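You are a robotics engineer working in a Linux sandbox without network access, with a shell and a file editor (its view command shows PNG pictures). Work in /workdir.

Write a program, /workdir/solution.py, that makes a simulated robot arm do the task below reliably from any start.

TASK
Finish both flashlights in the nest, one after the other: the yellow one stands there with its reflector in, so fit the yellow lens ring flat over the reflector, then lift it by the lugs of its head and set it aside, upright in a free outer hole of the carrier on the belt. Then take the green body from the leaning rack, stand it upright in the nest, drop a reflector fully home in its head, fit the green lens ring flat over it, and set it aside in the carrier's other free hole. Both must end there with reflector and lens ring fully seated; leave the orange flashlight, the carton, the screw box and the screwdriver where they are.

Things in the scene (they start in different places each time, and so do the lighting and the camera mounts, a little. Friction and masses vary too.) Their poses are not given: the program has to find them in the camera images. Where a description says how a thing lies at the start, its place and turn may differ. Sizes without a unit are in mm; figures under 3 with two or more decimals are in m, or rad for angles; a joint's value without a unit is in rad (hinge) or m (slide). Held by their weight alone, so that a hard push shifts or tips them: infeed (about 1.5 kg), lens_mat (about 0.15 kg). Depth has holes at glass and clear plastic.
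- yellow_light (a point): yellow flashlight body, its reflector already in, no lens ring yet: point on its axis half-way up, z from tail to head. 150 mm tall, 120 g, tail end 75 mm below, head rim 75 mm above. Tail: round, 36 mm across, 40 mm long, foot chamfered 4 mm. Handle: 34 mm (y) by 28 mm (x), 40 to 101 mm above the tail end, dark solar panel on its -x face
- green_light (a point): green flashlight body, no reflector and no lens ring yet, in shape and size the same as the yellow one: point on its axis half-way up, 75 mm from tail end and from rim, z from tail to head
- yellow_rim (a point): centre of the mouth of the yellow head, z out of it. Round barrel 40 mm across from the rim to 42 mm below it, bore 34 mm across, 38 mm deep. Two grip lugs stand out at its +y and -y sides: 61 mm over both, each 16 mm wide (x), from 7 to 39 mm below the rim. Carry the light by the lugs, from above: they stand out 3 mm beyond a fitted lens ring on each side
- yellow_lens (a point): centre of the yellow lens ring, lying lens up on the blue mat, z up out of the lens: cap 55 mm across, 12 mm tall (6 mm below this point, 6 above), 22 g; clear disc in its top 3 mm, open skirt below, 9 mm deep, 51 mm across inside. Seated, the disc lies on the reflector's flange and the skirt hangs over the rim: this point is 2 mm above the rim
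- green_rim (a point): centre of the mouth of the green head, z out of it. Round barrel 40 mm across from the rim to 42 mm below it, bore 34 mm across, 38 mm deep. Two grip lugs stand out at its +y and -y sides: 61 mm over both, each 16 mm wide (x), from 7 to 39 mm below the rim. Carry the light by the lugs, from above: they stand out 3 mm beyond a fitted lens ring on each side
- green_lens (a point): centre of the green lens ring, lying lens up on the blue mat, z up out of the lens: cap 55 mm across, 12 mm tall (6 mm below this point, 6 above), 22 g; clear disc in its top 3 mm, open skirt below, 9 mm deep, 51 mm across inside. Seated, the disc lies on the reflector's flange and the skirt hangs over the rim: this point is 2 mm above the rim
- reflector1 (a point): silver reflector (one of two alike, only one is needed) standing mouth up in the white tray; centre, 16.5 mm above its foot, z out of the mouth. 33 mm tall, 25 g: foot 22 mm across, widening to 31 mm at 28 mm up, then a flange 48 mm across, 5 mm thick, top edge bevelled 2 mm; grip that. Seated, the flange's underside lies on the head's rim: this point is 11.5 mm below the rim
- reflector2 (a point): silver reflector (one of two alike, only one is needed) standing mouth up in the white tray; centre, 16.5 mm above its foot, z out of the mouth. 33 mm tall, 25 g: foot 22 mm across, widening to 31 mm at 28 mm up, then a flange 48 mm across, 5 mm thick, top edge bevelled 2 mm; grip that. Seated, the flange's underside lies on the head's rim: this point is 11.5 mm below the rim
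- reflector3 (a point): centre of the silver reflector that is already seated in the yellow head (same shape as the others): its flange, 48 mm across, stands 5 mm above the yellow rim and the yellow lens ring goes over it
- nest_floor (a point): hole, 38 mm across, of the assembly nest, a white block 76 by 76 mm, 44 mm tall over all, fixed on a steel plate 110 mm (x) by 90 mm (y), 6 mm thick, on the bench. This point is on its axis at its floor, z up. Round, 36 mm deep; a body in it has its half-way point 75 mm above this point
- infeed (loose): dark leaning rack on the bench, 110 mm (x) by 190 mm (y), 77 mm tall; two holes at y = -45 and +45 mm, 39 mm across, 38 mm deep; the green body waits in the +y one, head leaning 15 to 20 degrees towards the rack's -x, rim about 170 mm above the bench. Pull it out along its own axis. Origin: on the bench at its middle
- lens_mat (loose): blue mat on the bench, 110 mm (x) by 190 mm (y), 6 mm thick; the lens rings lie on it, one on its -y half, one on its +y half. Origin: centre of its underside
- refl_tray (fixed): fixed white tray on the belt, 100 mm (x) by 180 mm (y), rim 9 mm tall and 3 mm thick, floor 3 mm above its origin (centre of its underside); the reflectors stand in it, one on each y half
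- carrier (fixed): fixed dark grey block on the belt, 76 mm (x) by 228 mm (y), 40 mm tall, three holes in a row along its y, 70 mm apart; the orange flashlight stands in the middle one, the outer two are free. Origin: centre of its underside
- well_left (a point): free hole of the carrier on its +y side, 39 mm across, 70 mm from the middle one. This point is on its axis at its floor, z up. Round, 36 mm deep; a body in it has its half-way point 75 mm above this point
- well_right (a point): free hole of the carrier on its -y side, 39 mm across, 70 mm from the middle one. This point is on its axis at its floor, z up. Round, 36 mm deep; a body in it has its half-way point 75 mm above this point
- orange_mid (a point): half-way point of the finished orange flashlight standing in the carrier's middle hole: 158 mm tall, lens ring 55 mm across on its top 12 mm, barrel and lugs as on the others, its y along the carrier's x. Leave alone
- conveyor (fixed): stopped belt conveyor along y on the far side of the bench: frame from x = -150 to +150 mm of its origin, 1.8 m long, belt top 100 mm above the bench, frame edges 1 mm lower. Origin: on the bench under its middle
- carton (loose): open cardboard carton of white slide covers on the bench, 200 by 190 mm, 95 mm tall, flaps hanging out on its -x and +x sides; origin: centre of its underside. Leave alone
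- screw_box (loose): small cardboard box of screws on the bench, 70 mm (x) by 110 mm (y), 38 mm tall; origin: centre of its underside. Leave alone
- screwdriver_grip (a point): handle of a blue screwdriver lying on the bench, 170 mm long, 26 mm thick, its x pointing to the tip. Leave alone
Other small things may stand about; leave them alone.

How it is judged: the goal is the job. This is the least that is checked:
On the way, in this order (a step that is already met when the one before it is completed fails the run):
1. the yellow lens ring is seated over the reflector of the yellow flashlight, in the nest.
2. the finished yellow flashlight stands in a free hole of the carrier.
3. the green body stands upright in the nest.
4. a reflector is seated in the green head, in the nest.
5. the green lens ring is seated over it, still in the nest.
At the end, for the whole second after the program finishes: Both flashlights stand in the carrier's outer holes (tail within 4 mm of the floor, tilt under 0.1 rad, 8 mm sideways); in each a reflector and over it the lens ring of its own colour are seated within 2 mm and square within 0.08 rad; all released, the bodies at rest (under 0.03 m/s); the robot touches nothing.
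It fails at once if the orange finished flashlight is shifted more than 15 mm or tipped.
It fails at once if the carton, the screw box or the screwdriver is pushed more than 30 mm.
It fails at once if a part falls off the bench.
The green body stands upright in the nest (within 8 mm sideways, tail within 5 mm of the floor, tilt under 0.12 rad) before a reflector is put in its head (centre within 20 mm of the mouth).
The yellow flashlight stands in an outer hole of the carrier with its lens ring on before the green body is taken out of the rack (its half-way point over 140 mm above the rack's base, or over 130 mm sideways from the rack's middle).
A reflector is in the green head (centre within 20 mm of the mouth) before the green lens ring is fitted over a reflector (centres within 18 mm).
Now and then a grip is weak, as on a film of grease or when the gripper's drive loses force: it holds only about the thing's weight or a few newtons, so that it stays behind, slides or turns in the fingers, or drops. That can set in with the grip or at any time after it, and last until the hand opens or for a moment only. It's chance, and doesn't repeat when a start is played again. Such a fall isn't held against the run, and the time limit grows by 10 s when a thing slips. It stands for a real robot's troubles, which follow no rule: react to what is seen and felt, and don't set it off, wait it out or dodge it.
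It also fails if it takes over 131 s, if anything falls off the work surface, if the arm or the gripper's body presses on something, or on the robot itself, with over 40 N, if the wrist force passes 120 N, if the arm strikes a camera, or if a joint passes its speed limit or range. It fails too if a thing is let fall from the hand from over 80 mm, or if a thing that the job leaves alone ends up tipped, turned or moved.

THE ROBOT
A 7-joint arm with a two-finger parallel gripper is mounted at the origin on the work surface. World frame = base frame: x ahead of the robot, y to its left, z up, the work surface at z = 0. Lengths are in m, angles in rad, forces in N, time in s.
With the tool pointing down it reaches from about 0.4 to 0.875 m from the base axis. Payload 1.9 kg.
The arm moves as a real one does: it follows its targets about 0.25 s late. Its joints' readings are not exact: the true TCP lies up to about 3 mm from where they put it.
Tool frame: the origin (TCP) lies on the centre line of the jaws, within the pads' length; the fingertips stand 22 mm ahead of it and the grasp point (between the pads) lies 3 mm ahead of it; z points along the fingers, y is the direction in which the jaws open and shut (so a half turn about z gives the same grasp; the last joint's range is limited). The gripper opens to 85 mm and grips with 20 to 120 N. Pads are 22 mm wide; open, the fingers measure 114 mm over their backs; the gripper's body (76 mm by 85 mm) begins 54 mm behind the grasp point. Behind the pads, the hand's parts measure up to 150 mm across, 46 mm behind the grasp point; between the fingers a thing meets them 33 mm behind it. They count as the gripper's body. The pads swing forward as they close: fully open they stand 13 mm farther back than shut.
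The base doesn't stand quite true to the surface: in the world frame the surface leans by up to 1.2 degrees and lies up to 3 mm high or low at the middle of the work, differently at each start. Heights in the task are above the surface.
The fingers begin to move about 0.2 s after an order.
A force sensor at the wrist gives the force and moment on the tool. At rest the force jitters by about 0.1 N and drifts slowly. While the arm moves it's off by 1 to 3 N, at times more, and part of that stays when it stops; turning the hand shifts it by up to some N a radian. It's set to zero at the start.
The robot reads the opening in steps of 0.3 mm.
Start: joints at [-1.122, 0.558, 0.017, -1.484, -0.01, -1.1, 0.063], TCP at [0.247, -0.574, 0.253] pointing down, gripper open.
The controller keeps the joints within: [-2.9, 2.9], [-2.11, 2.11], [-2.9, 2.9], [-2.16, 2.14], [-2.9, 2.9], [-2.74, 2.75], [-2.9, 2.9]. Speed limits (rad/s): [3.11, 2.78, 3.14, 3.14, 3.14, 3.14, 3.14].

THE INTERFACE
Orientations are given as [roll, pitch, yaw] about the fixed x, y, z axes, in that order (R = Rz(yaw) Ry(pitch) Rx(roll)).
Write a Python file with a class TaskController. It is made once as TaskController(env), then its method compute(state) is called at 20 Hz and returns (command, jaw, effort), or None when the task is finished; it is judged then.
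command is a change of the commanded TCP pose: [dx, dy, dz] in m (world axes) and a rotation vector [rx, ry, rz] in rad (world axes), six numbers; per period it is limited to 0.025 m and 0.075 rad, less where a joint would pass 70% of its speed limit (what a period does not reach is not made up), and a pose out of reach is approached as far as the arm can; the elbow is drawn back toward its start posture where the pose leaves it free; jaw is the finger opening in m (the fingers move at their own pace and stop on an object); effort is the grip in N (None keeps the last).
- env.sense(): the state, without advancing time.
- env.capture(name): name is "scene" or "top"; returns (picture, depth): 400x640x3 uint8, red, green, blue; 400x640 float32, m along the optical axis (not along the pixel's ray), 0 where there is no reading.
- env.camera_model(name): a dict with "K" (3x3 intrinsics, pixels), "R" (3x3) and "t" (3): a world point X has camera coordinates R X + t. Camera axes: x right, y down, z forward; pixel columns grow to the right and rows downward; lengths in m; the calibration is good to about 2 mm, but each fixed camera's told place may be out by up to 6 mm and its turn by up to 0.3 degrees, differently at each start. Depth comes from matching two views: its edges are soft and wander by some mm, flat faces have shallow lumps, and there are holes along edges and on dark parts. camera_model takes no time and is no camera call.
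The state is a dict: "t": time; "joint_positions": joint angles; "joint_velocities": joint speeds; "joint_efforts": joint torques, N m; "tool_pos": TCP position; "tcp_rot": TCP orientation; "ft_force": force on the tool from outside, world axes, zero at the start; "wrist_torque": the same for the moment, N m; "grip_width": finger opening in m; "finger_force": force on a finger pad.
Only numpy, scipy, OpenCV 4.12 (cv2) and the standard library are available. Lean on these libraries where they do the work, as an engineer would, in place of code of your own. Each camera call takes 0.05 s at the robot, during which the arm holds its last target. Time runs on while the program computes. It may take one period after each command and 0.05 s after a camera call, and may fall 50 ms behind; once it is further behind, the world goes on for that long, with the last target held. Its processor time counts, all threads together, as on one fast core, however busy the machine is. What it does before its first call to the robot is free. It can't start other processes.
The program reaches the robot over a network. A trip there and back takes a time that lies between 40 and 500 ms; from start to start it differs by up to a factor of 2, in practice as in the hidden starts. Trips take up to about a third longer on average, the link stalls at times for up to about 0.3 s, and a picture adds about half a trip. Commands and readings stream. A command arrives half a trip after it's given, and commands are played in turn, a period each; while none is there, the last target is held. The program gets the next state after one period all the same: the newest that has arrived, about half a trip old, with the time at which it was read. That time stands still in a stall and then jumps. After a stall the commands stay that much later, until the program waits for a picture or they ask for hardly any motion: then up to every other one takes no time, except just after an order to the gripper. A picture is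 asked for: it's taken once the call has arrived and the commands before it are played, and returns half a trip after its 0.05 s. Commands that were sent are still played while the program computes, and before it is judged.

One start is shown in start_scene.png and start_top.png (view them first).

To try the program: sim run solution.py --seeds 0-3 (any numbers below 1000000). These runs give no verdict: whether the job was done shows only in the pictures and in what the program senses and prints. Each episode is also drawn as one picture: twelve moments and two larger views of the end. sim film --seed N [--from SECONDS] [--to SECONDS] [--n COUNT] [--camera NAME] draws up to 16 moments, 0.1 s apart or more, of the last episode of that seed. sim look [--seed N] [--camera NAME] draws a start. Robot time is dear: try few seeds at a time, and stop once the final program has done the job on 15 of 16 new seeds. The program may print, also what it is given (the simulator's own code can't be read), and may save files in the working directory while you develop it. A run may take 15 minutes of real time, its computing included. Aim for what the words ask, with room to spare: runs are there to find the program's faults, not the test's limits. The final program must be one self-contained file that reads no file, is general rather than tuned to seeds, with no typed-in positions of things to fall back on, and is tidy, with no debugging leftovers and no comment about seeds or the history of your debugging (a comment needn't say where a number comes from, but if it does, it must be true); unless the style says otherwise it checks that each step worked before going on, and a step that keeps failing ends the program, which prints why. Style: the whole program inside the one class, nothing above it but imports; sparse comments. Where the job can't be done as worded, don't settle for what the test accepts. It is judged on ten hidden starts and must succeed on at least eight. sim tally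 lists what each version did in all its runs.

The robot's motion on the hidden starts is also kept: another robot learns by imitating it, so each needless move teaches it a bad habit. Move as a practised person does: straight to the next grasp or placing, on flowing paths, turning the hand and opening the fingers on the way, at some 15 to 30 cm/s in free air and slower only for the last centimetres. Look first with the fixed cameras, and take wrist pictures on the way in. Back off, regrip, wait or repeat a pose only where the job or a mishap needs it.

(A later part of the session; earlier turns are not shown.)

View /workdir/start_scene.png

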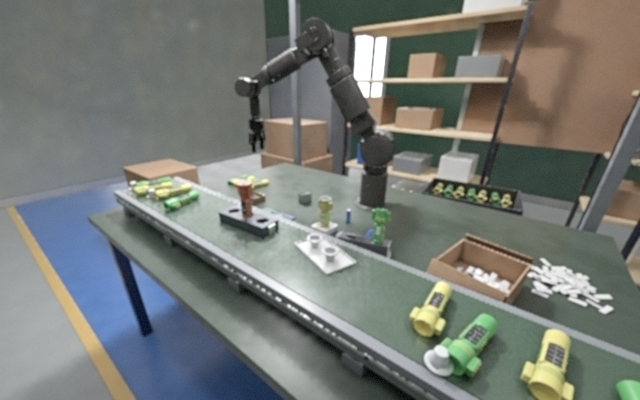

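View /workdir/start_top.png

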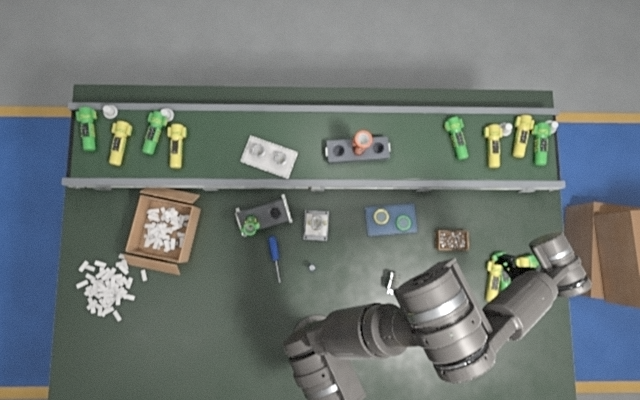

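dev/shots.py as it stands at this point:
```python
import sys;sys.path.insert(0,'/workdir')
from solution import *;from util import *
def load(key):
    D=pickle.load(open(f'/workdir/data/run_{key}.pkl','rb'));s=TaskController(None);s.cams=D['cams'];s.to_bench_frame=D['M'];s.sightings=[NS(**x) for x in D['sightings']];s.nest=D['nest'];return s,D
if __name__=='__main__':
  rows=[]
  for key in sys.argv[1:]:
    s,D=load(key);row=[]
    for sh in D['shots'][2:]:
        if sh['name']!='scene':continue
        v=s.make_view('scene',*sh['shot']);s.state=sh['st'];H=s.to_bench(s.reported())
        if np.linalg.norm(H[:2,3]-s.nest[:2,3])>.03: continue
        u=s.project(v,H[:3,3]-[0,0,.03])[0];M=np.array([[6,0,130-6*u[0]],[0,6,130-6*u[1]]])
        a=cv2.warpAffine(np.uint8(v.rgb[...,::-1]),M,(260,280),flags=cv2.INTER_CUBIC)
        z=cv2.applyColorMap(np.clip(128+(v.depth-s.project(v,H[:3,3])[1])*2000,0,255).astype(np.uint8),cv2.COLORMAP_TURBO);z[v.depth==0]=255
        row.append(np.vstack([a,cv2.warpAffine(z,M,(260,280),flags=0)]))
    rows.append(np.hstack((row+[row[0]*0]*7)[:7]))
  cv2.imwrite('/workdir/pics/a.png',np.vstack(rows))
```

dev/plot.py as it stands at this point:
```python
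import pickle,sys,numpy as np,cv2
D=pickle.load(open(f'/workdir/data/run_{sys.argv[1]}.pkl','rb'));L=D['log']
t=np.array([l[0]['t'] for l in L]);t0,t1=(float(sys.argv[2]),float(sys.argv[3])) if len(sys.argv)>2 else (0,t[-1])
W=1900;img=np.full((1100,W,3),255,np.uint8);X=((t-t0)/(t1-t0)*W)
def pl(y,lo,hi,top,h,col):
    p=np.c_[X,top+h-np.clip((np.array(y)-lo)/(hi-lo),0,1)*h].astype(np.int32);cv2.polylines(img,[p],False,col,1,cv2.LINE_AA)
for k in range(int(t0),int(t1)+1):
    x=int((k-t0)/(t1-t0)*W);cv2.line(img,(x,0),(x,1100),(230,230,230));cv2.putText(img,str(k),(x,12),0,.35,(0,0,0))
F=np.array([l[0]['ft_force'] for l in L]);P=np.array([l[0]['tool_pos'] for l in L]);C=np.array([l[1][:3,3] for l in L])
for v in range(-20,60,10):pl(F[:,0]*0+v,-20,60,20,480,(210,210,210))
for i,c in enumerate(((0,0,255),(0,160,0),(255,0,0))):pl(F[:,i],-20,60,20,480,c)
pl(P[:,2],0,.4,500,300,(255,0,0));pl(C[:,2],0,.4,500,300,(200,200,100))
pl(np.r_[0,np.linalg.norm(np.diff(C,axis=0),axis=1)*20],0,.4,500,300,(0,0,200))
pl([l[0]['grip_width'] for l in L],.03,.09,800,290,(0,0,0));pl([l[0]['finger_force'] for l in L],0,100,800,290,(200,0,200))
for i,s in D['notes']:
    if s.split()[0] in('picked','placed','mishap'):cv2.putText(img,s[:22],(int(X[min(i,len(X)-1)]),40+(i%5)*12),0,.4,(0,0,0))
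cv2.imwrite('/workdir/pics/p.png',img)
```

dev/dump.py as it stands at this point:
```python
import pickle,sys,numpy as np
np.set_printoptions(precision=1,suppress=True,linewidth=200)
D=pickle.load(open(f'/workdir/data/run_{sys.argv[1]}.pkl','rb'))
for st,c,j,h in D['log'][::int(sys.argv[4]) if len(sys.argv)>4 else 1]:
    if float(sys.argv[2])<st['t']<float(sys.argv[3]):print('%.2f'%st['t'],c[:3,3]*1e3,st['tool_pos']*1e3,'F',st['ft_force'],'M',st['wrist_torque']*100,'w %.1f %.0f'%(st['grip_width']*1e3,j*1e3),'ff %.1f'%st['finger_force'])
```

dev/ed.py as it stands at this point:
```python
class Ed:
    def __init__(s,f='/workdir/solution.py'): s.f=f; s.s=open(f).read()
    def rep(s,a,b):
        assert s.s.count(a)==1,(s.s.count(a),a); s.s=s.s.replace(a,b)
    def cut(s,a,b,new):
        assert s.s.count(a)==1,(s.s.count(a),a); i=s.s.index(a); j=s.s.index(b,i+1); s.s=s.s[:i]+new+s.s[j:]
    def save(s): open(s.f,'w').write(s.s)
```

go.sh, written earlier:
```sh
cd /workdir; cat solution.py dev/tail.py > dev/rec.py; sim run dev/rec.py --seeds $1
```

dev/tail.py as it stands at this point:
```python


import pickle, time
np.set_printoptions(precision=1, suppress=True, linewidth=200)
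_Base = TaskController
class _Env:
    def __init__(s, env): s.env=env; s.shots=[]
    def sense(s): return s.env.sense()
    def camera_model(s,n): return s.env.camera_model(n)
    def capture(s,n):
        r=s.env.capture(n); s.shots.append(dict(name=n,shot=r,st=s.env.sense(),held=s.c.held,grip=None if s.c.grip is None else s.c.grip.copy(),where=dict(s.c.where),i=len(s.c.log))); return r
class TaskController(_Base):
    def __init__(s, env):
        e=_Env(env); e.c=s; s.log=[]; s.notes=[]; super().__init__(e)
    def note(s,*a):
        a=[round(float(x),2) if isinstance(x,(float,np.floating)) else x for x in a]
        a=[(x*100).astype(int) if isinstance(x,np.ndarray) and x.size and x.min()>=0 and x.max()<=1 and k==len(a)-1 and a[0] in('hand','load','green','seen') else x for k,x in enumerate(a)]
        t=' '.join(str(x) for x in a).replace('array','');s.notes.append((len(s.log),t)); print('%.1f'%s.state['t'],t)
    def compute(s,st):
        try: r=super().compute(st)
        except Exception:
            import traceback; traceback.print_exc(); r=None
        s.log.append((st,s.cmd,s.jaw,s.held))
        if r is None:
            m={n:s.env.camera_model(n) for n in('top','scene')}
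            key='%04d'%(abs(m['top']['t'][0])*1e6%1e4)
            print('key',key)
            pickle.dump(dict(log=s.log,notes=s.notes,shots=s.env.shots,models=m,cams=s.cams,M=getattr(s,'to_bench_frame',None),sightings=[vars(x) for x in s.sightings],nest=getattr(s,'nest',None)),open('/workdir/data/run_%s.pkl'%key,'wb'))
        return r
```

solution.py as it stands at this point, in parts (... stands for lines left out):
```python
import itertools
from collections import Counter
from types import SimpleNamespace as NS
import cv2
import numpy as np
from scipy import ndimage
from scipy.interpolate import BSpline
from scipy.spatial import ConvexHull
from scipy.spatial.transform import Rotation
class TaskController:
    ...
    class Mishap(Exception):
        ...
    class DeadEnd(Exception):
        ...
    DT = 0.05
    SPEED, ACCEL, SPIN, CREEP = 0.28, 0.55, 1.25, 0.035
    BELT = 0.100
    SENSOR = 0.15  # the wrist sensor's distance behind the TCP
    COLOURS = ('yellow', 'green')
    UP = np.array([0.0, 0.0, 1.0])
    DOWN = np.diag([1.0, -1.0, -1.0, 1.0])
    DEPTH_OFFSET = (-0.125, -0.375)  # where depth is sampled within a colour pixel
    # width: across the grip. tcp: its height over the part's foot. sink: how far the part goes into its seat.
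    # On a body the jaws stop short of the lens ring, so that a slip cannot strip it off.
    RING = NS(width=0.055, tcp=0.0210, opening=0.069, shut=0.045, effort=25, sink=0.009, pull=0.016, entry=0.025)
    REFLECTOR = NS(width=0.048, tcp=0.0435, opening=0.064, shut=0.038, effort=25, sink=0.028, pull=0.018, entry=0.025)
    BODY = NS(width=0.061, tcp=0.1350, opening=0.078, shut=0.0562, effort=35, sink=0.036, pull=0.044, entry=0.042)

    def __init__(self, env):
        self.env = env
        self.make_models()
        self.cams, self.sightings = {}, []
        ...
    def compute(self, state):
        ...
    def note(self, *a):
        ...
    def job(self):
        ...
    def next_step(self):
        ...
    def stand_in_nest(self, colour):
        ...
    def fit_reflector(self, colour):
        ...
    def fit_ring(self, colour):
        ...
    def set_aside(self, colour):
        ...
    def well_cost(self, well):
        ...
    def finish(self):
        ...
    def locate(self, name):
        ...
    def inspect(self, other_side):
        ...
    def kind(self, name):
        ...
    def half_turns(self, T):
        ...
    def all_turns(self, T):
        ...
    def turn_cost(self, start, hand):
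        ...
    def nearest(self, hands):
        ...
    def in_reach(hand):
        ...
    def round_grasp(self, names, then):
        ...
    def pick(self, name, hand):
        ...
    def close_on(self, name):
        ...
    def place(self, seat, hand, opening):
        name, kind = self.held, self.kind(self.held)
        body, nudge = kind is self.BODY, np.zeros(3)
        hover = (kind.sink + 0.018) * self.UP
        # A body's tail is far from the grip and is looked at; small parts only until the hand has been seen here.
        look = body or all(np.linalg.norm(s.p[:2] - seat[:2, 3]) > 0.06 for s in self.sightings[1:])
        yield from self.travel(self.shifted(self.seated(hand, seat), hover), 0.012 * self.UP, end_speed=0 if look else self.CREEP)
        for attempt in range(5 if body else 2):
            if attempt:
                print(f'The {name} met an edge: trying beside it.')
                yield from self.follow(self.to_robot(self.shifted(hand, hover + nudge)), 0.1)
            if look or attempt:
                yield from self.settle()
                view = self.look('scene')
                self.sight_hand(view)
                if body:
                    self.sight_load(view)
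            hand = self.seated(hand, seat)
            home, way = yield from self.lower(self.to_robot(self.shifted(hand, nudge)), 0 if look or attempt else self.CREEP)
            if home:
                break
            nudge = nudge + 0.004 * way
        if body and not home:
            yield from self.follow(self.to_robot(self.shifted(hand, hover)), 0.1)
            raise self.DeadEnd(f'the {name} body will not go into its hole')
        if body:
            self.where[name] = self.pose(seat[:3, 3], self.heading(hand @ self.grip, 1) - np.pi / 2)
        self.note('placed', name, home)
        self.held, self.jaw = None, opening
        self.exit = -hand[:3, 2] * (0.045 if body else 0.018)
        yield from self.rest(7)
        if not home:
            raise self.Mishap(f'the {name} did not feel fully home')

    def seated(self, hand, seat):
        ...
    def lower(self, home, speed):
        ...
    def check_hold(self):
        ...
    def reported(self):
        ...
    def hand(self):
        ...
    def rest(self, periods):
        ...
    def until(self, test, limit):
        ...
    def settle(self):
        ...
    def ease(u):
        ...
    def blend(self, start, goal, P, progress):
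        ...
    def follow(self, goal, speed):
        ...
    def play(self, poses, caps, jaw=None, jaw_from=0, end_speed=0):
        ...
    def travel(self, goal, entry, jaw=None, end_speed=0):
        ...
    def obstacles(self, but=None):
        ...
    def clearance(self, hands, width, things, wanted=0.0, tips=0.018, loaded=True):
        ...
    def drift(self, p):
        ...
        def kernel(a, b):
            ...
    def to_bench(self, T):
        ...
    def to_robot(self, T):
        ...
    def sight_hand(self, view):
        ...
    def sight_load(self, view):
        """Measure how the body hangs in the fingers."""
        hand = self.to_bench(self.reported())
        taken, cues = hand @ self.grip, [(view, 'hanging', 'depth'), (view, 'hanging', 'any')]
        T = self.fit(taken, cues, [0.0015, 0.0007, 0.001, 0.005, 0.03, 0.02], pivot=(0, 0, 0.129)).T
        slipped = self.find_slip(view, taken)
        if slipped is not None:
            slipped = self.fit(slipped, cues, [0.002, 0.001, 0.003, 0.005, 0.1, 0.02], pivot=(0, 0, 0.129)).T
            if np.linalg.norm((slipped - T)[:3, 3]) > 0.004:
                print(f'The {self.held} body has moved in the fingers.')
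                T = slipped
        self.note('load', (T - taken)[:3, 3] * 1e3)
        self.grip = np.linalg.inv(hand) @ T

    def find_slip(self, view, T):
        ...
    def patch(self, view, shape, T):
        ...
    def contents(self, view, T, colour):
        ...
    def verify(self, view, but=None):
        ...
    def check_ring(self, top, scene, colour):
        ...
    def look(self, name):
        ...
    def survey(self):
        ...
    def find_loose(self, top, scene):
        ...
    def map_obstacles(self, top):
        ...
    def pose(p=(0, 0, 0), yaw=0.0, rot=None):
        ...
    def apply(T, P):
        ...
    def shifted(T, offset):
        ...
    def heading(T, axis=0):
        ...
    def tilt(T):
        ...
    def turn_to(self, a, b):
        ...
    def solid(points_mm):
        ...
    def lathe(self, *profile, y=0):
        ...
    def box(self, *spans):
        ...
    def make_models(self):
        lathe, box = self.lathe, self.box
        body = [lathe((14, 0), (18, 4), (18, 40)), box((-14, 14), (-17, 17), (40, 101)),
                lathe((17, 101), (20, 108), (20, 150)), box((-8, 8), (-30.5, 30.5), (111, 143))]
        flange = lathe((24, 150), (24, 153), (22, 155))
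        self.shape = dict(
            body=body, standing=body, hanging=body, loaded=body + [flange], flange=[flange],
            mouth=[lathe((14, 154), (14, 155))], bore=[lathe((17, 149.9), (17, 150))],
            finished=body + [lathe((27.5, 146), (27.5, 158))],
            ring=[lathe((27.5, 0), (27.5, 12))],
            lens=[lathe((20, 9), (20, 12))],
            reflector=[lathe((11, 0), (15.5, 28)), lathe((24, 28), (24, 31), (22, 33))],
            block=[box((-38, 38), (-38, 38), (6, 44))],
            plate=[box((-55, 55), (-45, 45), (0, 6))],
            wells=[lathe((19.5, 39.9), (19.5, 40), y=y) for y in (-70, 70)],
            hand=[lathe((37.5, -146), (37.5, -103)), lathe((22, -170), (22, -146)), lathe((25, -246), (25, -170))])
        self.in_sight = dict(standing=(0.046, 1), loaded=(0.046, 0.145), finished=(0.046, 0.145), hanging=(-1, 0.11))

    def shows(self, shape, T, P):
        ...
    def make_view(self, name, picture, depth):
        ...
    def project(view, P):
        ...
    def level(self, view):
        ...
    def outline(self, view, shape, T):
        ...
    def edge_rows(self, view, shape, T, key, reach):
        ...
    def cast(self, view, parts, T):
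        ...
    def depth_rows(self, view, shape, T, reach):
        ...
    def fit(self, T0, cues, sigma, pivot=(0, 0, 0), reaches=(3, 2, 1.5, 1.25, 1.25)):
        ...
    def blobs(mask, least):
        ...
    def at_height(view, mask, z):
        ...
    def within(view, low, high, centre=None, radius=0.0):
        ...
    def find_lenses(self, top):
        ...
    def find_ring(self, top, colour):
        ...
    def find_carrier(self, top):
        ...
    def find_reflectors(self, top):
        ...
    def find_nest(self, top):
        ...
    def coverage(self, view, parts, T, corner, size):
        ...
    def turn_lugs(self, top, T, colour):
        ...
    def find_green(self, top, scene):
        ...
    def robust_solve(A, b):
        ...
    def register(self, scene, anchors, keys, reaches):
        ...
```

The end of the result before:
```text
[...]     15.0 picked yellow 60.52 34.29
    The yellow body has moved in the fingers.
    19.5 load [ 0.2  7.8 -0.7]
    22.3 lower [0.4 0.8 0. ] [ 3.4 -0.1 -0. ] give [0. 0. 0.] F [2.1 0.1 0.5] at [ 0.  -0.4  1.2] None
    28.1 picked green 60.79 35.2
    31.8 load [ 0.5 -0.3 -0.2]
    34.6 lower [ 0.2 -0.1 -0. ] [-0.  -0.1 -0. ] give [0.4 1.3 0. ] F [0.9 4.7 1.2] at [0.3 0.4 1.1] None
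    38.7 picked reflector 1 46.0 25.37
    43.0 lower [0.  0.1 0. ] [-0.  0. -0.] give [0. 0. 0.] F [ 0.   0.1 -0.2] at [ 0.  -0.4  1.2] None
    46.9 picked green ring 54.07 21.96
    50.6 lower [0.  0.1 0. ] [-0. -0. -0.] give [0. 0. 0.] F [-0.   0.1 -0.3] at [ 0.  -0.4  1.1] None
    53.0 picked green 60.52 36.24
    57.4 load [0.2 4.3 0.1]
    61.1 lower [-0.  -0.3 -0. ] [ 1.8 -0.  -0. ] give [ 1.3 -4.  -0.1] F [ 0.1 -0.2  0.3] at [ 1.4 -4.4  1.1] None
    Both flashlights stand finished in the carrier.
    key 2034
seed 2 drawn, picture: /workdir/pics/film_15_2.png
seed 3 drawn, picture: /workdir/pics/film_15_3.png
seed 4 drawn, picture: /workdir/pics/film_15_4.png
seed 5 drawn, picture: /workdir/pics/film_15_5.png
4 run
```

```bash
cd /workdir/dev; cat > a12.py <<'E'
from shots import *
rows=[]
for key in sys.argv[1:]:
    s,D=load(key);row=[]
    for sh in D['shots'][2:]:
        if sh['held'] not in('yellow','green'):continue
        v=s.make_view(sh['name'],*sh['shot']);s.state=sh['st'];H=s.to_bench(s.reported());T0=H@sh['grip'];s.held=sh['held'];s.grip=sh['grip'];s.sight_load(v);T=H@s.grip
        d=(T[:3,3]-v.eye);d[2]=0;d/=np.linalg.norm(d);B=np.array([d,[-d[1],d[0],0]])
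        sg=[0.0015, 0.0007, 0.001, 0.005, 0.1, 0.02]
        print(key,s.held,'final',(T-T0)[:3,3]*1e3,*[(k,(s.fit(T,[(v,'hanging',k)],sg,pivot=(0,0,.129)).T-T0)[:2,3]*1e3) for k in('depth','any',s.held)])
        row.append(np.hstack([draw(s,v,[('hanging',T)],size=(220,400),scale=5.5 if T[0,3]>.55 else 7)]))
    rows.append(np.hstack((row+[row[0]*0]*4)[:4]))
rows+=[rows[0]*0]*(len(rows)%2)
cv2.imwrite('../pics/a.png',np.vstack([np.hstack(rows[i:i+2]) for i in range(0,len(rows),2)]))
E
python3 a12.py 2034 7146 7339 4299; python3 plot.py 2034; python3 dump.py 2034 15 16.8; python3 dump.py 2034 58 61.2 2
```

View /workdir/pics/a.png

View /workdir/pics/p.png

```text
The yellow body has moved in the fingers.
2034 yellow final [ 0.29  7.85 -0.6 ] ('depth', array([0.22, 7.07])) ('any', array([ 0.13, -0.45])) ('yellow', array([-0.  ,  5.73]))
2034 green final [-0.09 -0.32 -0.09] ('depth', array([-3.07, -0.38])) ('any', array([ 1.05, -0.31])) ('green', array([-6.79, -0.29]))
2034 green final [0.21 4.27 0.14] ('depth', array([0.34, 6.85])) ('any', array([0.36, 6.14])) ('green', array([0.14, 4.26]))
7146 yellow final [ 0.23 -0.77 -0.14] ('depth', array([ 0.3 , -0.81])) ('any', array([ 0.28, -0.87])) ('yellow', array([ 0.21, -0.67]))
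7146 green final [0.22 0.18 0.18] ('depth', array([ 4.55, -1.27])) ('any', array([-0.31,  0.31])) ('green', array([ 0.79, -0.05]))
7146 green final [ 0.15 -1.8   0.12] ('depth', array([ 0.11, -1.8 ])) ('any', array([ 0.31, -3.62])) ('green', array([ 0.12, -1.68]))
7339 yellow final [-0.38 -0.03  0.08] ('depth', array([-0.58, -1.86])) ('any', array([-0.41,  0.19])) ('yellow', array([-0.29,  1.94]))
7339 green final [ 1.71  0.28 -0.33] ('depth', array([2.94, 0.3 ])) ('any', array([2.43, 0.5 ])) ('green', array([-1.73,  0.12]))
7339 green final [-0.35 -2.86  0.53] ('depth', array([-0.45, -3.31])) ('any', array([-0.52, -3.04])) ('green', array([-0.39, -1.29]))
4299 yellow final [0.02 0.41 0.4 ] ('depth', array([0.26, 0.32])) ('any', array([-0.24,  0.36])) ('yellow', array([-0.3 ,  0.76]))
4299 green final [-1.84  1.2   0.4 ] ('depth', array([0.61, 0.08])) ('any', array([-2.93,  1.41])) ('green', array([-2.99,  1.74]))
4299 green final [ 0.18 -1.43  0.14] ('depth', array([ 0.39, -2.4 ])) ('any', array([ 0.41, -3.3 ])) ('green', array([ 0.1 , -1.75]))
15.04 [433.4  76.6 144. ] [433.6  76.2 145.2] F [-0. -0. 15.] M [30.7 -2.4  2.9] w 60.5 56 ff 34.3
15.22 [433.4  76.6 145.1] [433.5  76.2 145.2] F [-0.  -0.2 14.1] M [29.6 -4.9  2.7] w 60.5 56 ff 34.5
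15.26 [433.4  76.6 147.1] [433.5  76.2 145.2] F [-0.  -0.2 13.9] M [29.4 -4.8  2.4] w 60.5 56 ff 34.5
15.26 [433.4  76.6 149.9] [433.5  76.2 145.2] F [-0.  -0.2 13.9] M [29.4 -4.8  2.4] w 60.5 56 ff 34.5
15.38 [433.4  76.6 153.5] [433.5  76.2 145.2] F [-0.  -0.2 13.6] M [28.1 -6.1  3.4] w 60.5 56 ff 34.6
15.43 [433.4  76.6 157.5] [433.5  76.2 145.2] F [ 0.2 -0.1 13.2] M [27.1 -6.4  1.9] w 60.5 56 ff 34.7
15.48 [433.4  76.6 161.5] [433.5  76.2 145.2] F [ 0.2 -0.  12.7] M [27.2 -8.4  2.2] w 60.5 56 ff 34.8
15.54 [433.4  76.6 165.5] [433.4  76.2 145.2] F [ 0.2 -0.1 12.2] M [27.2 -8.6  1.7] w 60.3 56 ff 34.9
15.59 [433.4  76.6 169.5] [433.4  76.2 145.2] F [ 0.3 -0.3 11.6] M [25.6 -9.8  2.4] w 60.3 56 ff 35.0
15.64 [433.4  76.6 173.5] [433.4  76.2 145.2] F [ 0.3 -0.3 11.3] M [ 24.7 -10.8   1.4] w 60.3 56 ff 35.1
15.70 [433.4  76.6 177.5] [433.4  76.2 145.2] F [ 0.3 -0.1 10.2] M [ 27.7 -11.7   2.8] w 60.3 56 ff 35.3
15.75 [433.4  76.6 181.6] [433.3  76.2 145.2] F [0.2 0.2 9. ] M [ 34.5 -11.7   1.8] w 60.3 56 ff 35.6
15.78 [433.4  76.6 187.3] [433.3  76.2 145.2] F [0.4 0.5 7.8] M [ 41.6 -13.    1.9] w 60.3 56 ff 35.9
15.81 [433.3  75.9 191.2] [433.3  76.2 145.2] F [0.3 0.8 6.9] M [ 48.4 -13.4   1.3] w 60.3 56 ff 36.2
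15.86 [433.2  72.9 196.1] [432.6  76.  145.3] F [ 1.9 -0.   3.4] M [ 21.6 -41.4  -0.1] w 60.3 56 ff 36.9
15.91 [432.9  67.1 201.3] [431.1  75.8 145.8] F [ 3.4  0.7 -3.4] M [  31.2 -110.9    0.4] w 60.3 56 ff 38.4
15.96 [432.5  59.3 206.3] [429.6  75.5 147.4] F [ 3.3  0.5 -4.2] M [  29.3 -122.5    0.3] w 60.3 56 ff 38.5
16.01 [432.   49.8 211. ] [429.   75.5 150.5] F [ 3.8 -0.2 -3.5] M [   9.3 -122.6    0.6] w 60.3 56 ff 38.5
16.11 [431.5  38.7 215.5] [430.   76.  159.4] F [ 1.5 -1.8 -2.4] M [-41.3 -52.2   1.2] w 60.3 56 ff 38.7
16.16 [430.8  26.4 219.9] [430.4  76.2 163.9] F [ 1.2 -3.  -2.8] M [-73.8 -37.1   1.4] w 60.3 56 ff 38.7
16.20 [430.2  13.2 224. ] [430.7  76.4 167.6] F [ 1.  -4.8 -3.5] M [-138.1  -37.7   -1. ] w 60.3 56 ff 38.8
16.25 [429.5  -0.3 227.8] [431.   76.2 172.1] F [ 0.1 -3.7 -2.8] M [-90.7 -16.3   1.8] w 60.3 56 ff 39.0
16.30 [428.8 -13.9 231.4] [431.4  76.3 176.6] F [ 0.2 -3.  -2.4] M [-75.9   1.7   1.3] w 60.3 56 ff 38.9
16.33 [428.1 -27.5 234.7] [431.7  76.4 179.6] F [-0.3 -0.2 -1.9] M [-3.2 -0.8  2. ] w 60.3 56 ff 39.1
16.38 [427.4 -41.2 237.8] [432.2  76.1 184.2] F [ 0.  -0.3 -1.9] M [-3.9 -0.6  1.8] w 60.3 56 ff 39.1
16.43 [426.8 -55.1 240.9] [432.3  75.3 188.9] F [ 0.3 -0.2 -2.4] M [-1.7 -0.6  1.7] w 60.3 56 ff 39.1
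16.51 [426.6 -68.9 243.9] [432.1  71.3 196.2] F [-0.1  0.8 -1.7] M [ 5.  -0.4  1.6] w 60.3 56 ff 38.6
16.56 [427.1 -82.5 246.9] [432.1  65.7 201. ] F [ 0.   0.1 -2.6] M [3.3 0.5 1.2] w 60.3 56 ff 38.6
16.62 [428.3 -95.9 250. ] [431.9  56.9 206.6] F [-0.1  0.2 -2.2] M [1.7 1.6 2.4] w 60.3 56 ff 38.6
16.67 [ 430.  -109.1  253. ] [431.7  47.8 211.2] F [-0.2  0.1 -1.9] M [1.5 0.1 0.6] w 60.3 56 ff 38.6
16.72 [ 432.4 -121.8  256.1] [431.5  37.6 215.7] F [-0.1  0.2 -1.8] M [-0.2  1.7  2.4] w 60.3 56 ff 38.6
16.73 [ 435.4 -134.1  259. ] [431.5  35.8 216.4] F [-0.  -0.  -1.8] M [-0.8  0.6  2.1] w 60.3 56 ff 38.6
16.76 [ 439.  -146.2  262. ] [431.3  28.3 219.3] F [-1.  -0.2 -1.2] M [-3.2  1.9  2.7] w 60.3 56 ff 38.6
58.12 [ 614.6 -202.7  268.2] [ 618.9 -203.1  289.2] F [ 0.3 -1.5 -1.1] M [-8.7 -3.9  3.6] w 60.3 56 ff 45.1
58.20 [ 614.6 -202.7  266.2] [ 618.1 -202.   286.9] F [-0.1 -0.6 -1.7] M [-0.  1.  3.] w 60.3 56 ff 45.1
58.33 [ 614.6 -202.7  265.1] [ 616.3 -202.5  282.7] F [-0.3 -0.8 -2. ] M [-5.5  0.7  3. ] w 60.3 56 ff 45.1
58.42 [ 614.6 -202.7  265.1] [ 615.7 -202.6  279.3] F [ 0.  -0.8 -1.7] M [-6.6 -0.9  3.6] w 60.3 56 ff 45.1
58.56 [ 614.6 -202.7  265.1] [ 615.2 -202.7  275.4] F [-0.2 -0.9 -1.9] M [-5.5  0.2  3.1] w 60.3 56 ff 45.1
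58.65 [ 614.6 -202.7  265.1] [ 615.  -202.8  273.2] F [-0.1 -1.1 -1.5] M [-6.6 -0.3  4.2] w 60.3 56 ff 45.1
58.75 [ 614.6 -202.7  265.1] [ 614.8 -203.   271.1] F [-0.2 -1.2  0.3] M [-10.5  -3.5   3.9] w 60.3 56 ff 45.3
58.86 [ 614.6 -202.7  265.1] [ 615.1 -203.5  269.3] F [ 0.7 -3.1  2.4] M [-66.9 -22.    3. ] w 60.3 56 ff 45.5
58.96 [ 615.  -203.1  265.1] [ 615.1 -204.   268.2] F [ 1.4 -4.5  4.6] M [-97.6 -41.4   1.9] w 60.3 56 ff 45.8
59.06 [ 615.4 -203.5  265. ] [ 615.2 -204.2  267.6] F [ 1.9 -5.   7. ] M [-115.3  -47.9    2.6] w 60.3 56 ff 46.0
59.13 [ 615.5 -203.9  265. ] [ 615.2 -204.4  267.5] F [ 1.5 -5.   8. ] M [-110.2  -42.     2.5] w 60.3 56 ff 46.1
59.23 [ 615.5 -204.3  265. ] [ 615.2 -204.5  267.4] F [ 1.6 -4.6  8.6] M [-101.3  -40.7    2.4] w 60.3 56 ff 46.2
59.36 [ 615.5 -204.7  265. ] [ 615.2 -204.6  267.4] F [ 1.8 -4.6  8.2] M [-95.7 -50.9   2. ] w 60.3 56 ff 46.2
59.44 [ 615.6 -205.1  265. ] [ 615.2 -204.7  267.3] F [ 2.3 -4.6  9.8] M [-95.3 -62.6   2.2] w 60.3 56 ff 46.4
59.51 [ 615.7 -205.5  265. ] [ 615.2 -204.8  267.2] F [ 2.7 -4.7 12. ] M [-92.8 -76.7   0.8] w 60.3 56 ff 46.6
59.56 [ 615.8 -205.6  265. ] [ 615.1 -204.9  267.1] F [ 3.2 -4.7 13.7] M [-91.2 -91.2  -0.2] w 60.3 56 ff 46.8
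59.76 [ 615.7 -205.6  264.4] [ 615.  -205.1  265.8] F [ 3.4 -3.7 -0.1] M [ -90.1 -102.2    2.1] w 60.3 56 ff 45.2
59.86 [ 615.9 -205.7  261.4] [ 614.9 -205.1  264.8] F [ 5.  -4.1 -0. ] M [-104.  -151.9    0.8] w 60.3 56 ff 45.3
59.95 [ 616.2 -205.6  256. ] [ 614.9 -205.1  264.5] F [ 6.3 -3.8  0.5] M [-100.3 -186.9   -0.1] w 60.3 56 ff 45.3
60.05 [ 616.3 -205.9  250. ] [ 614.7 -205.7  264.3] F [ 8.3 -3.6  0.3] M [ -83.3 -250.5   -2.1] w 60.3 56 ff 45.3
60.15 [ 616.5 -206.1  244.1] [ 614.6 -205.9  264.2] F [ 9.6 -3.6  1. ] M [ -81.  -284.2   -1.2] w 60.3 56 ff 45.4
60.23 [ 616.4 -206.1  239.4] [ 614.6 -206.1  264. ] F [ 9.1 -3.2  1.3] M [ -71.  -267.7   -0.4] w 60.3 56 ff 45.5
60.35 [ 616.  -206.2  236.4] [ 614.7 -206.6  263.2] F [ 6.8 -2.3  0.7] M [ -45.6 -202.2    1.6] w 60.3 56 ff 45.4
60.45 [ 615.8 -206.2  235.4] [ 615.  -207.2  261.5] F [ 1.8 -1.3 -1. ] M [ -7.6 -53.    2.3] w 60.3 56 ff 45.2
60.54 [ 615.8 -206.2  235.4] [ 616.  -207.7  258.7] F [ 0.3 -1.  -1. ] M [-5.2 -3.2  3. ] w 60.3 56 ff 45.1
60.65 [ 615.8 -206.2  235.4] [ 616.2 -207.   252.7] F [-0.  -1.  -1.6] M [-3.6  0.5  2.9] w 60.3 56 ff 45.1
60.71 [ 615.8 -206.2  235.4] [ 616.2 -206.8  249.5] F [ 0.1 -0.9 -1.5] M [-4.8 -0.3  3.7] w 60.3 56 ff 45.1
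60.79 [ 615.8 -206.2  235.4] [ 616.3 -206.7  245.4] F [ 0.3 -1.1 -1.5] M [-4.4  0.5  3.5] w 60.3 56 ff 45.1
60.96 [ 615.8 -206.2  235.4] [ 616.  -206.6  239.5] F [-0.2 -1.2 -1.5] M [-5.8  1.3  2.6] w 60.3 56 ff 45.1
61.05 [ 615.8 -206.2  235.4] [ 615.9 -206.6  238. ] F [-0.2 -1.1 -1.6] M [-5.3  0.7  3.3] w 60.3 56 ff 45.1
61.15 [ 615.8 -206.2  235.4] [ 615.9 -206.6  237.2] F [ 0.  -1.1 -1.4] M [-6.6  0.2  3.3] w 60.3 78 ff 45.1
```

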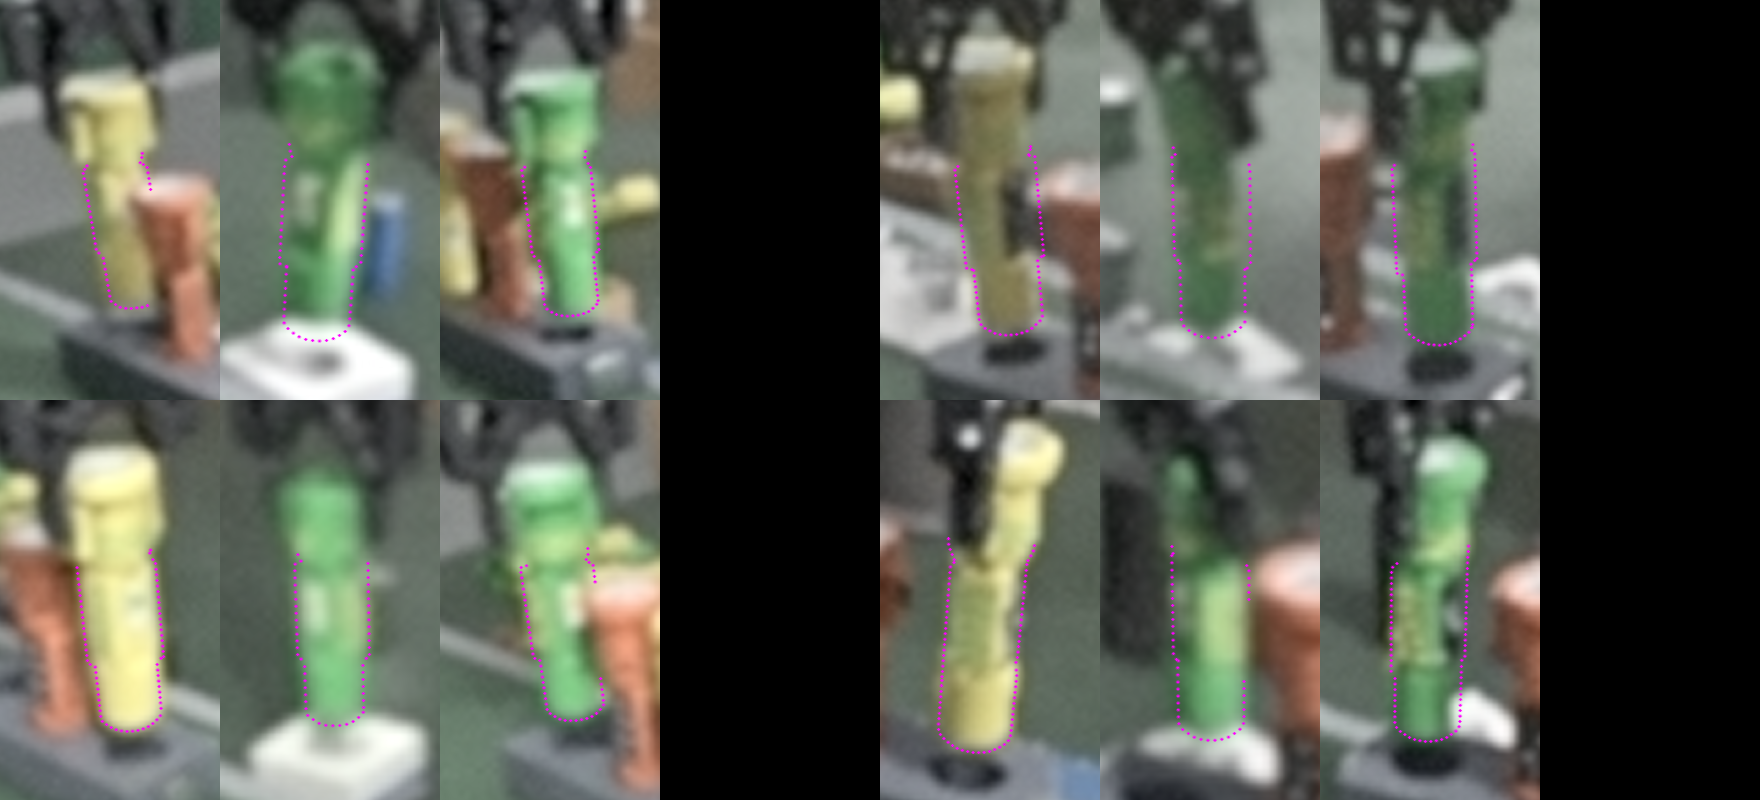

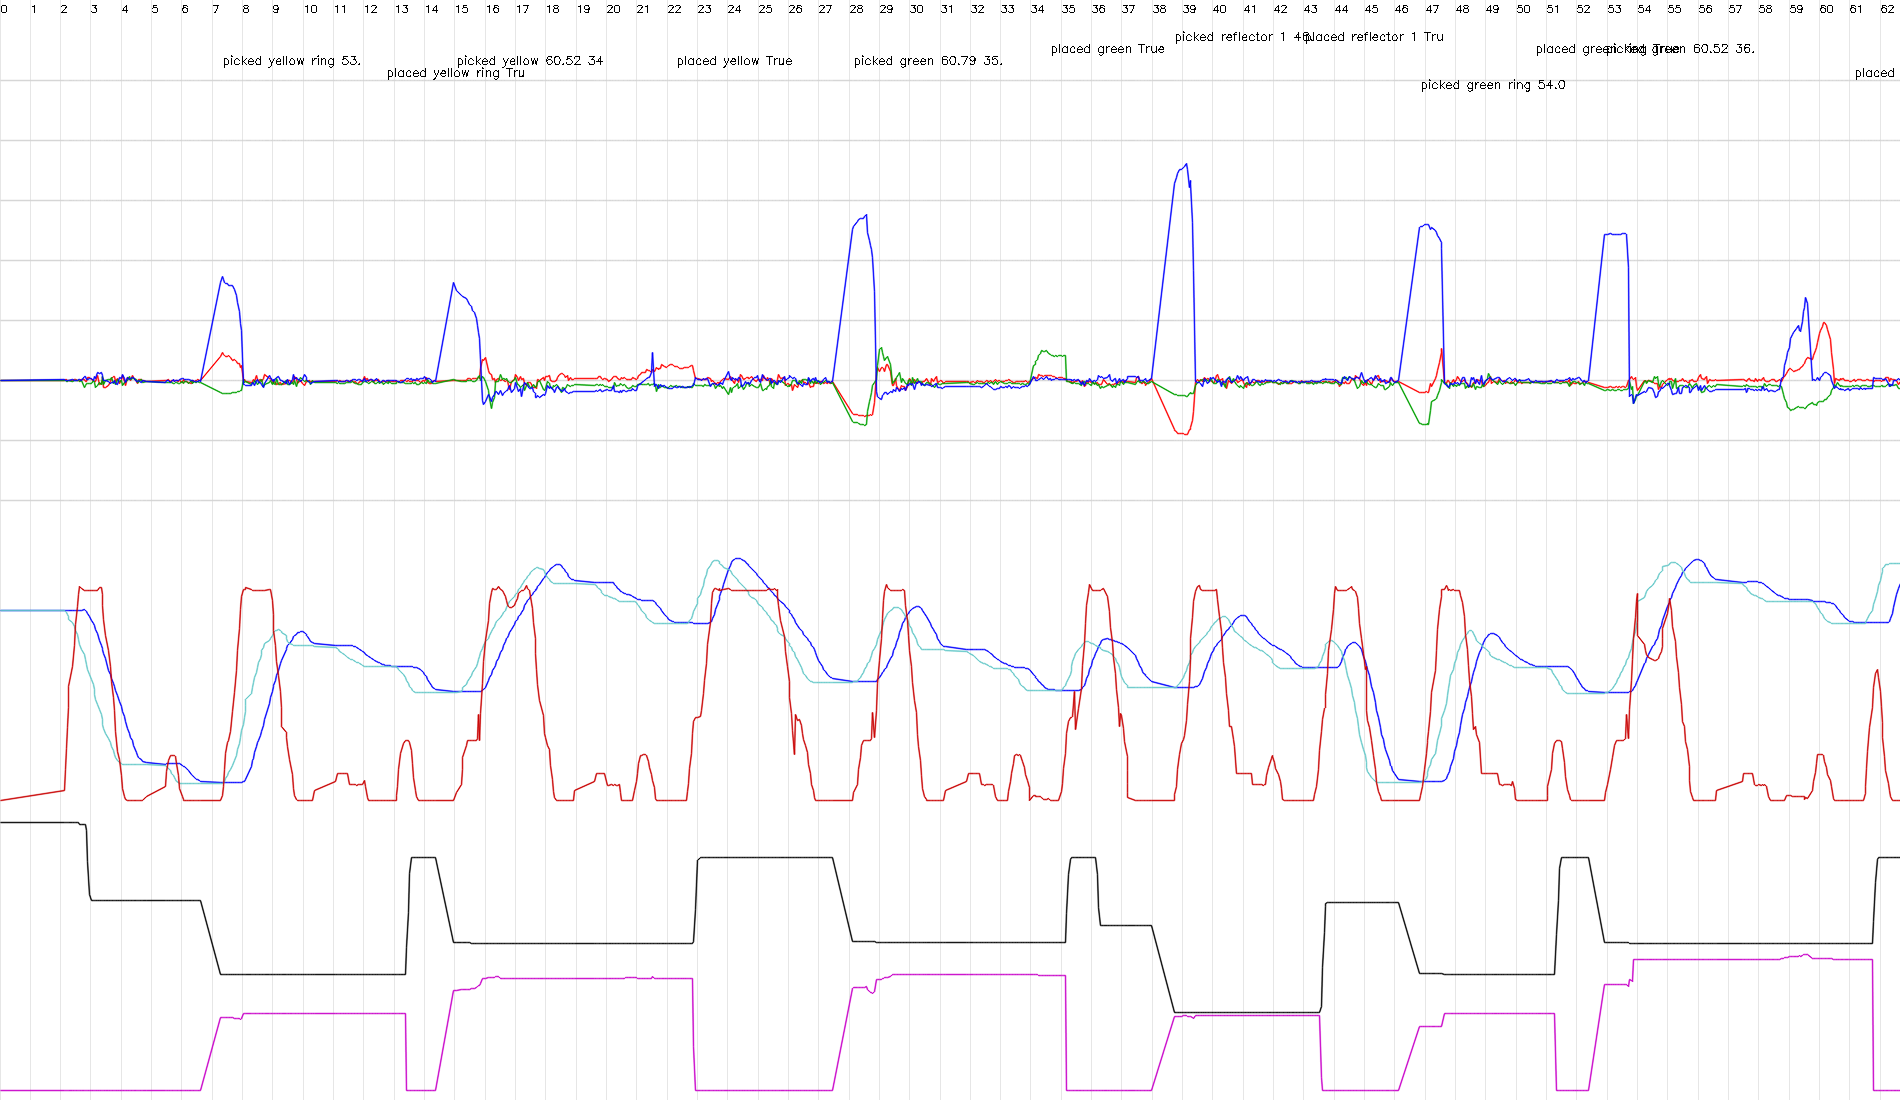

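```bash
cd /workdir/dev; cat > a13.py <<'E'
from shots import *;import glob
res={};img=np.zeros((700,1400,3),np.uint8);PP=[]
for f in glob.glob('../data/run_*'):
    s,D=load(f[-8:-4])
    for sh in D['shots'][2:]:
        if sh['held'] not in('yellow','green'):continue
        v=s.make_view(sh['name'],*sh['shot']);s.state=sh['st'];H=s.to_bench(s.reported());s.held=sh['held'];s.grip=sh['grip'];s.sight_load(v);T=H@s.grip
        d=(T[:3,3]-v.eye);d[2]=0;d/=np.linalg.norm(d)
        sg=[.004,.004,0,0,0,0];s.shape['t']=s.shape['body'][:1];s.in_sight['t']=(.003,.038);s.in_sight['h']=(.045,.097)
        a=s.fit(T,[(v,'t','depth')],sg,reaches=(2,2,2)).T
        for r in(0.1,5,8,11,14):
            s.shape['h']=[s.solid([(sx*(14-r+r*np.cos(b)),sy*(17-r+r*np.sin(b)),z) for sx in(-1,1) for sy in(-1,1) for b in np.linspace(0,np.pi/2,5) for z in(40,101)])]
            b=s.fit(T,[(v,'h','depth')],sg,reaches=(2,2,2)).T
            e=s.edge_rows(v,'h',b,'any',2)
            res.setdefault(r,[]).append([(b-a)[:3,3]@d*1e3,np.average(e[2],weights=e[3]+1e-9)*1e3])
        e=s.edge_rows(v,'t',a,'any',2);res.setdefault('tail',[]).append([0,np.average(e[2],weights=e[3]+1e-9)*1e3])
        ok=cv2.erode(np.uint8((v.depth>0)&(np.linalg.norm(v.X[...,:2]-a[:2,3],axis=2)<.03)),np.ones((3,3)))>0
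        L=s.apply(np.linalg.inv(a),v.X[ok])
        for k,(lo,hi) in enumerate(((.005,.036),(.048,.095))):
            for p in L[(L[:,2]>lo)&(L[:,2]<hi)]:cv2.circle(img,(int(350+700*k+p[0]*12000),int(350+p[1]*12000)),1,(255,255,255),-1)
cv2.circle(img,(350,350),216,(0,0,255));cv2.rectangle(img,(1050-168,350-204),(1050+168,350+204),(0,0,255));cv2.imwrite('../pics/a.png',img)
for r,x in res.items():print(r,np.mean(x,0),np.std(x,0))
E
python3 a13.py
```

View /workdir/pics/a.png

```text
The yellow body has moved in the fingers.
0.1 [-0.21 -0.32] [1.15 0.73]
5 [-0.11  0.19] [1.16 0.75]
8 [-0.59  0.61] [1.15 0.74]
11 [-1.23  0.91] [1.12 1.06]
14 [-2.01  1.06] [1.12 1.53]
tail [0.   0.23] [0.   0.63]
```

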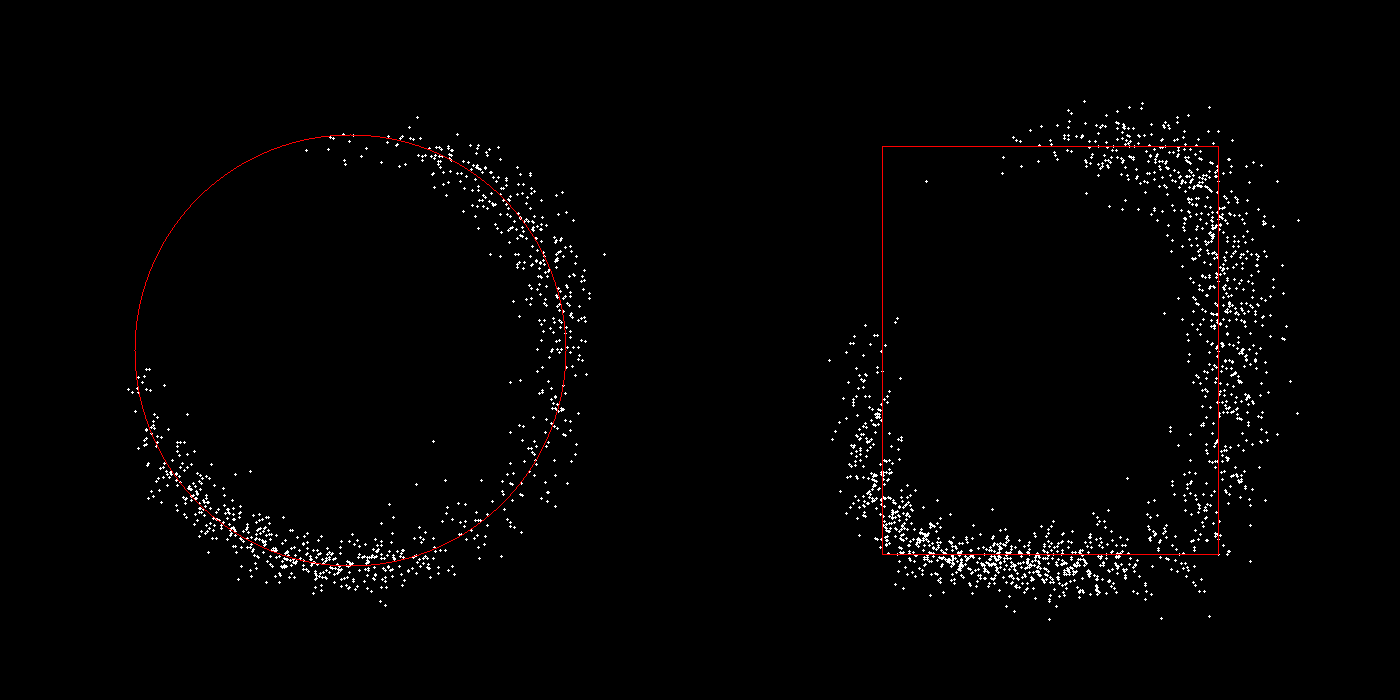

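```bash
cd /workdir/dev; python3 - <<'E'
from ed import Ed
e=Ed()
e.rep("""        body = [lathe((14, 0), (18, 4), (18, 40)), box((-14, 14), (-17, 17), (40, 101)),
""","""        handle = self.solid([(i * x, j * y, z) for x, y in ((14, 13.5), (10.5, 17))
                             for i in (-1, 1) for j in (-1, 1) for z in (40, 101)])
        body = [lathe((14, 0), (18, 4), (18, 40)), handle,
""")
e.rep("[0.0015, 0.0007, 0.001, 0.005, 0.03, 0.02]","[0.0012, 0.0008, 0.001, 0.007, 0.07, 0.02]")
e.rep("(kind.sink + 0.018) * self.UP","(kind.sink + 0.02) * self.UP")
e.rep("width=0.055,","width=0.0543,");e.rep("width=0.048,","width=0.0465,")
e.rep("# width: across the grip.","# width: the opening read when it is gripped.")
e.save()
t=open('tail.py').read().replace("in('hand','load','green','seen')","in('hand','green')");open('tail.py','w').write(t)
E
cd ..; cat > dev/short.sh <<'E'
bash /workdir/dev/go.sh $1 > /tmp/out_$1.txt 2>&1; grep -v -E "route|room|hand |contents|survey|placed.*True|picked|drawn|printed|[0-9] green \[" /tmp/out_$1.txt | sed -E 's/lower \[[^]]*\] \[[^]]*\]/lower/; s/ None$//; s/\(forces.*limit\)//' | grep -v -E "lower give \[0. 0. 0.\] F \[ ?-?0\.[0-9]? +-?0\.[0-9]? +-?0\.[0-9]? *\]"
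E
bash dev/short.sh 6-13
```

```text
seed 6: ran (62.93 s, 1.07 s of it while the program computed)
  peaks : {'wrist_N': 28.81, 'joint_speed': 0.59}
    18.7 load [ 0.   1.7 -0. ]
    21.8 lower give [ 0.6 -0.6 -0. ] F [-0.   0.1 -0. ] at [ 0.6 -0.9  1.3]
    30.6 load [ 1.3  0.2 -0. ]
    33.5 lower give [-0.3  0.1  0. ] F [-1.1  2.5  1. ] at [-0.  -0.4  1.1]
    56.4 load [-0.4 -1.1  0. ]
    Both flashlights stand finished in the carrier.
    key 2843
seed 7: ran (63.04 s, 1.27 s of it while the program computed)
  peaks : {'wrist_N': 36.59, 'joint_speed': 0.51}
    19.5 load [ 1.4 -4.3  0.2]
    22.6 lower give [ 0.3 -1.4 -0. ] F [ 0.2 -1.7  0.5] at [ 0.2 -1.3  1.2]
    31.2 load [-1.6  0.9  0.1]
    34.1 lower give [0. 0. 0.] F [-1.7 -1.   0.4] at [-0.1 -0.4  1.2]
    56.1 load [ 1.  -3.  -0.3]
    Both flashlights stand finished in the carrier.
    key 2863
seed 8: ran (66.87 s, 1.39 s of it while the program computed)
  peaks : {'wrist_N': 39.01, 'joint_speed': 0.47}
    21.0 load [-0.6 -1.4  0.2]
    33.5 load [3.2 0.6 0.1]
    36.9 lower give [ 0.2 -0.2  0. ] F [ 1.8 -1.8  0.5] at [ 0.2 -0.6  1.2]
    59.4 load [ 0.4 -0.4  0.2]
    62.7 lower give [-0.3 -2.   0. ] F [-1.3 -2.2  0.4] at [-0.1 -1.7  1.1]
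    Both flashlights stand finished in the carrier.
    key 8374
seed 9: ran (61.53 s, 1.4 s of it while the program computed)
  peaks : {'wrist_N': 59.6, 'joint_speed': 0.48}
    19.2 load [0.1 1.8 0. ]
    30.3 load [-1.7  0.3  0. ]
    33.2 lower give [-0.7  0.7  0. ] F [-1.2  4.5  0.6] at [-0.5 -0.2  1.1]
    54.8 load [-0.  -1.5  0.2]
    57.8 lower give [0. 0. 0.] F [ 1.2 -0.8  0.5] at [ 0.1 -0.3  0.9]
    Both flashlights stand finished in the carrier.
    key 2716
seed 10: ran (67.65 s, 0.94 s of it while the program computed)
  peaks : {'wrist_N': 24.8, 'joint_speed': 0.5}
    22.3 load [0.3 2.5 0.2]
    25.5 lower give [-1.1 -2.  -0. ] F [-1.2 -1.2  0.5] at [-0.8 -2.1  1.4]
    34.2 load [-2.2  0.5  0.3]
    37.4 lower give [-0.7  0.2  0. ] F [-2.6  4.3  1.4] at [-0.2 -0.7  1.2]
    60.4 load [-0.8  0.6  0.1]
    Both flashlights stand finished in the carrier.
    key 2575
seed 11: ran (64.38 s, 0.58 s of it while the program computed)
  peaks : {'wrist_N': 92.07, 'joint_speed': 0.44}
    17.0 load [-0.1 -1.9  0.3]
    20.2 lower give [ 0.2 -0.2  0. ] F [2.6 0.3 0.9] at [ 0.2 -0.3  1.3]
    The green body has moved in the fingers.
    28.7 load [ 6.2 -2.1 -0.4]
    30.7 lower give [ 0.2 -0.2  0. ] F [ 0.5 -5.2 41.5] at [ 3.2  0.1 30.6] [ 0.6  1.   9.   0.4 -0.2 -0. ]
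    30.7 caught [-3.4 15.5 -0.1]
    The green met an edge: trying beside it.
    32.5 load [ 1.3 -0.3  0.1]
    35.3 lower give [-0.   2.4 -0. ] F [-0.4  6.7  2. ] at [0.  1.3 1.9]
    57.9 load [-0.5 -0.3 -0. ]
    60.7 lower give [ 1.8 -0.2  0. ] F [-0.   0.2  9.9] at [ 1.4 -0.5  2.6]
    Both flashlights stand finished in the carrier.
    key 8014
seed 12: ran (63.18 s, 0.78 s of it while the program computed)
  peaks : {'wrist_N': 33.67, 'joint_speed': 0.41}
    17.6 load [ 0.6 -3.  -0.2]
    20.4 lower give [ 2.4 -1.4  0.1] F [ 3.5 -0.8  0.8] at [ 1.6 -1.3  1.2]
    The grip on the green feels weak: gripping again.
    30.6 load [ 3.9 -0.7  0.3]
    33.6 lower give [0.8 0.1 0. ] F [2.4 4.5 0.5] at [ 0.3 -0.8  1.2]
    56.4 load [-0.9  0.   0.4]
    59.4 lower give [0.4 0.2 0. ] F [1.1 1.6 0.5] at [ 0.6 -0.1  1.1]
    Both flashlights stand finished in the carrier.
    key 3124
seed 13: ran (68.84 s, 0.79 s of it while the program computed)
  peaks : {'wrist_N': 28.64, 'joint_speed': 0.44}
    22.3 load [-0.1  3.4  0.2]
    34.2 load [ 5.4 -2.1  0.3]
    61.7 load [-0.1 -2.4  0.2]
    Both flashlights stand finished in the carrier.
    key 0784
8 run
```

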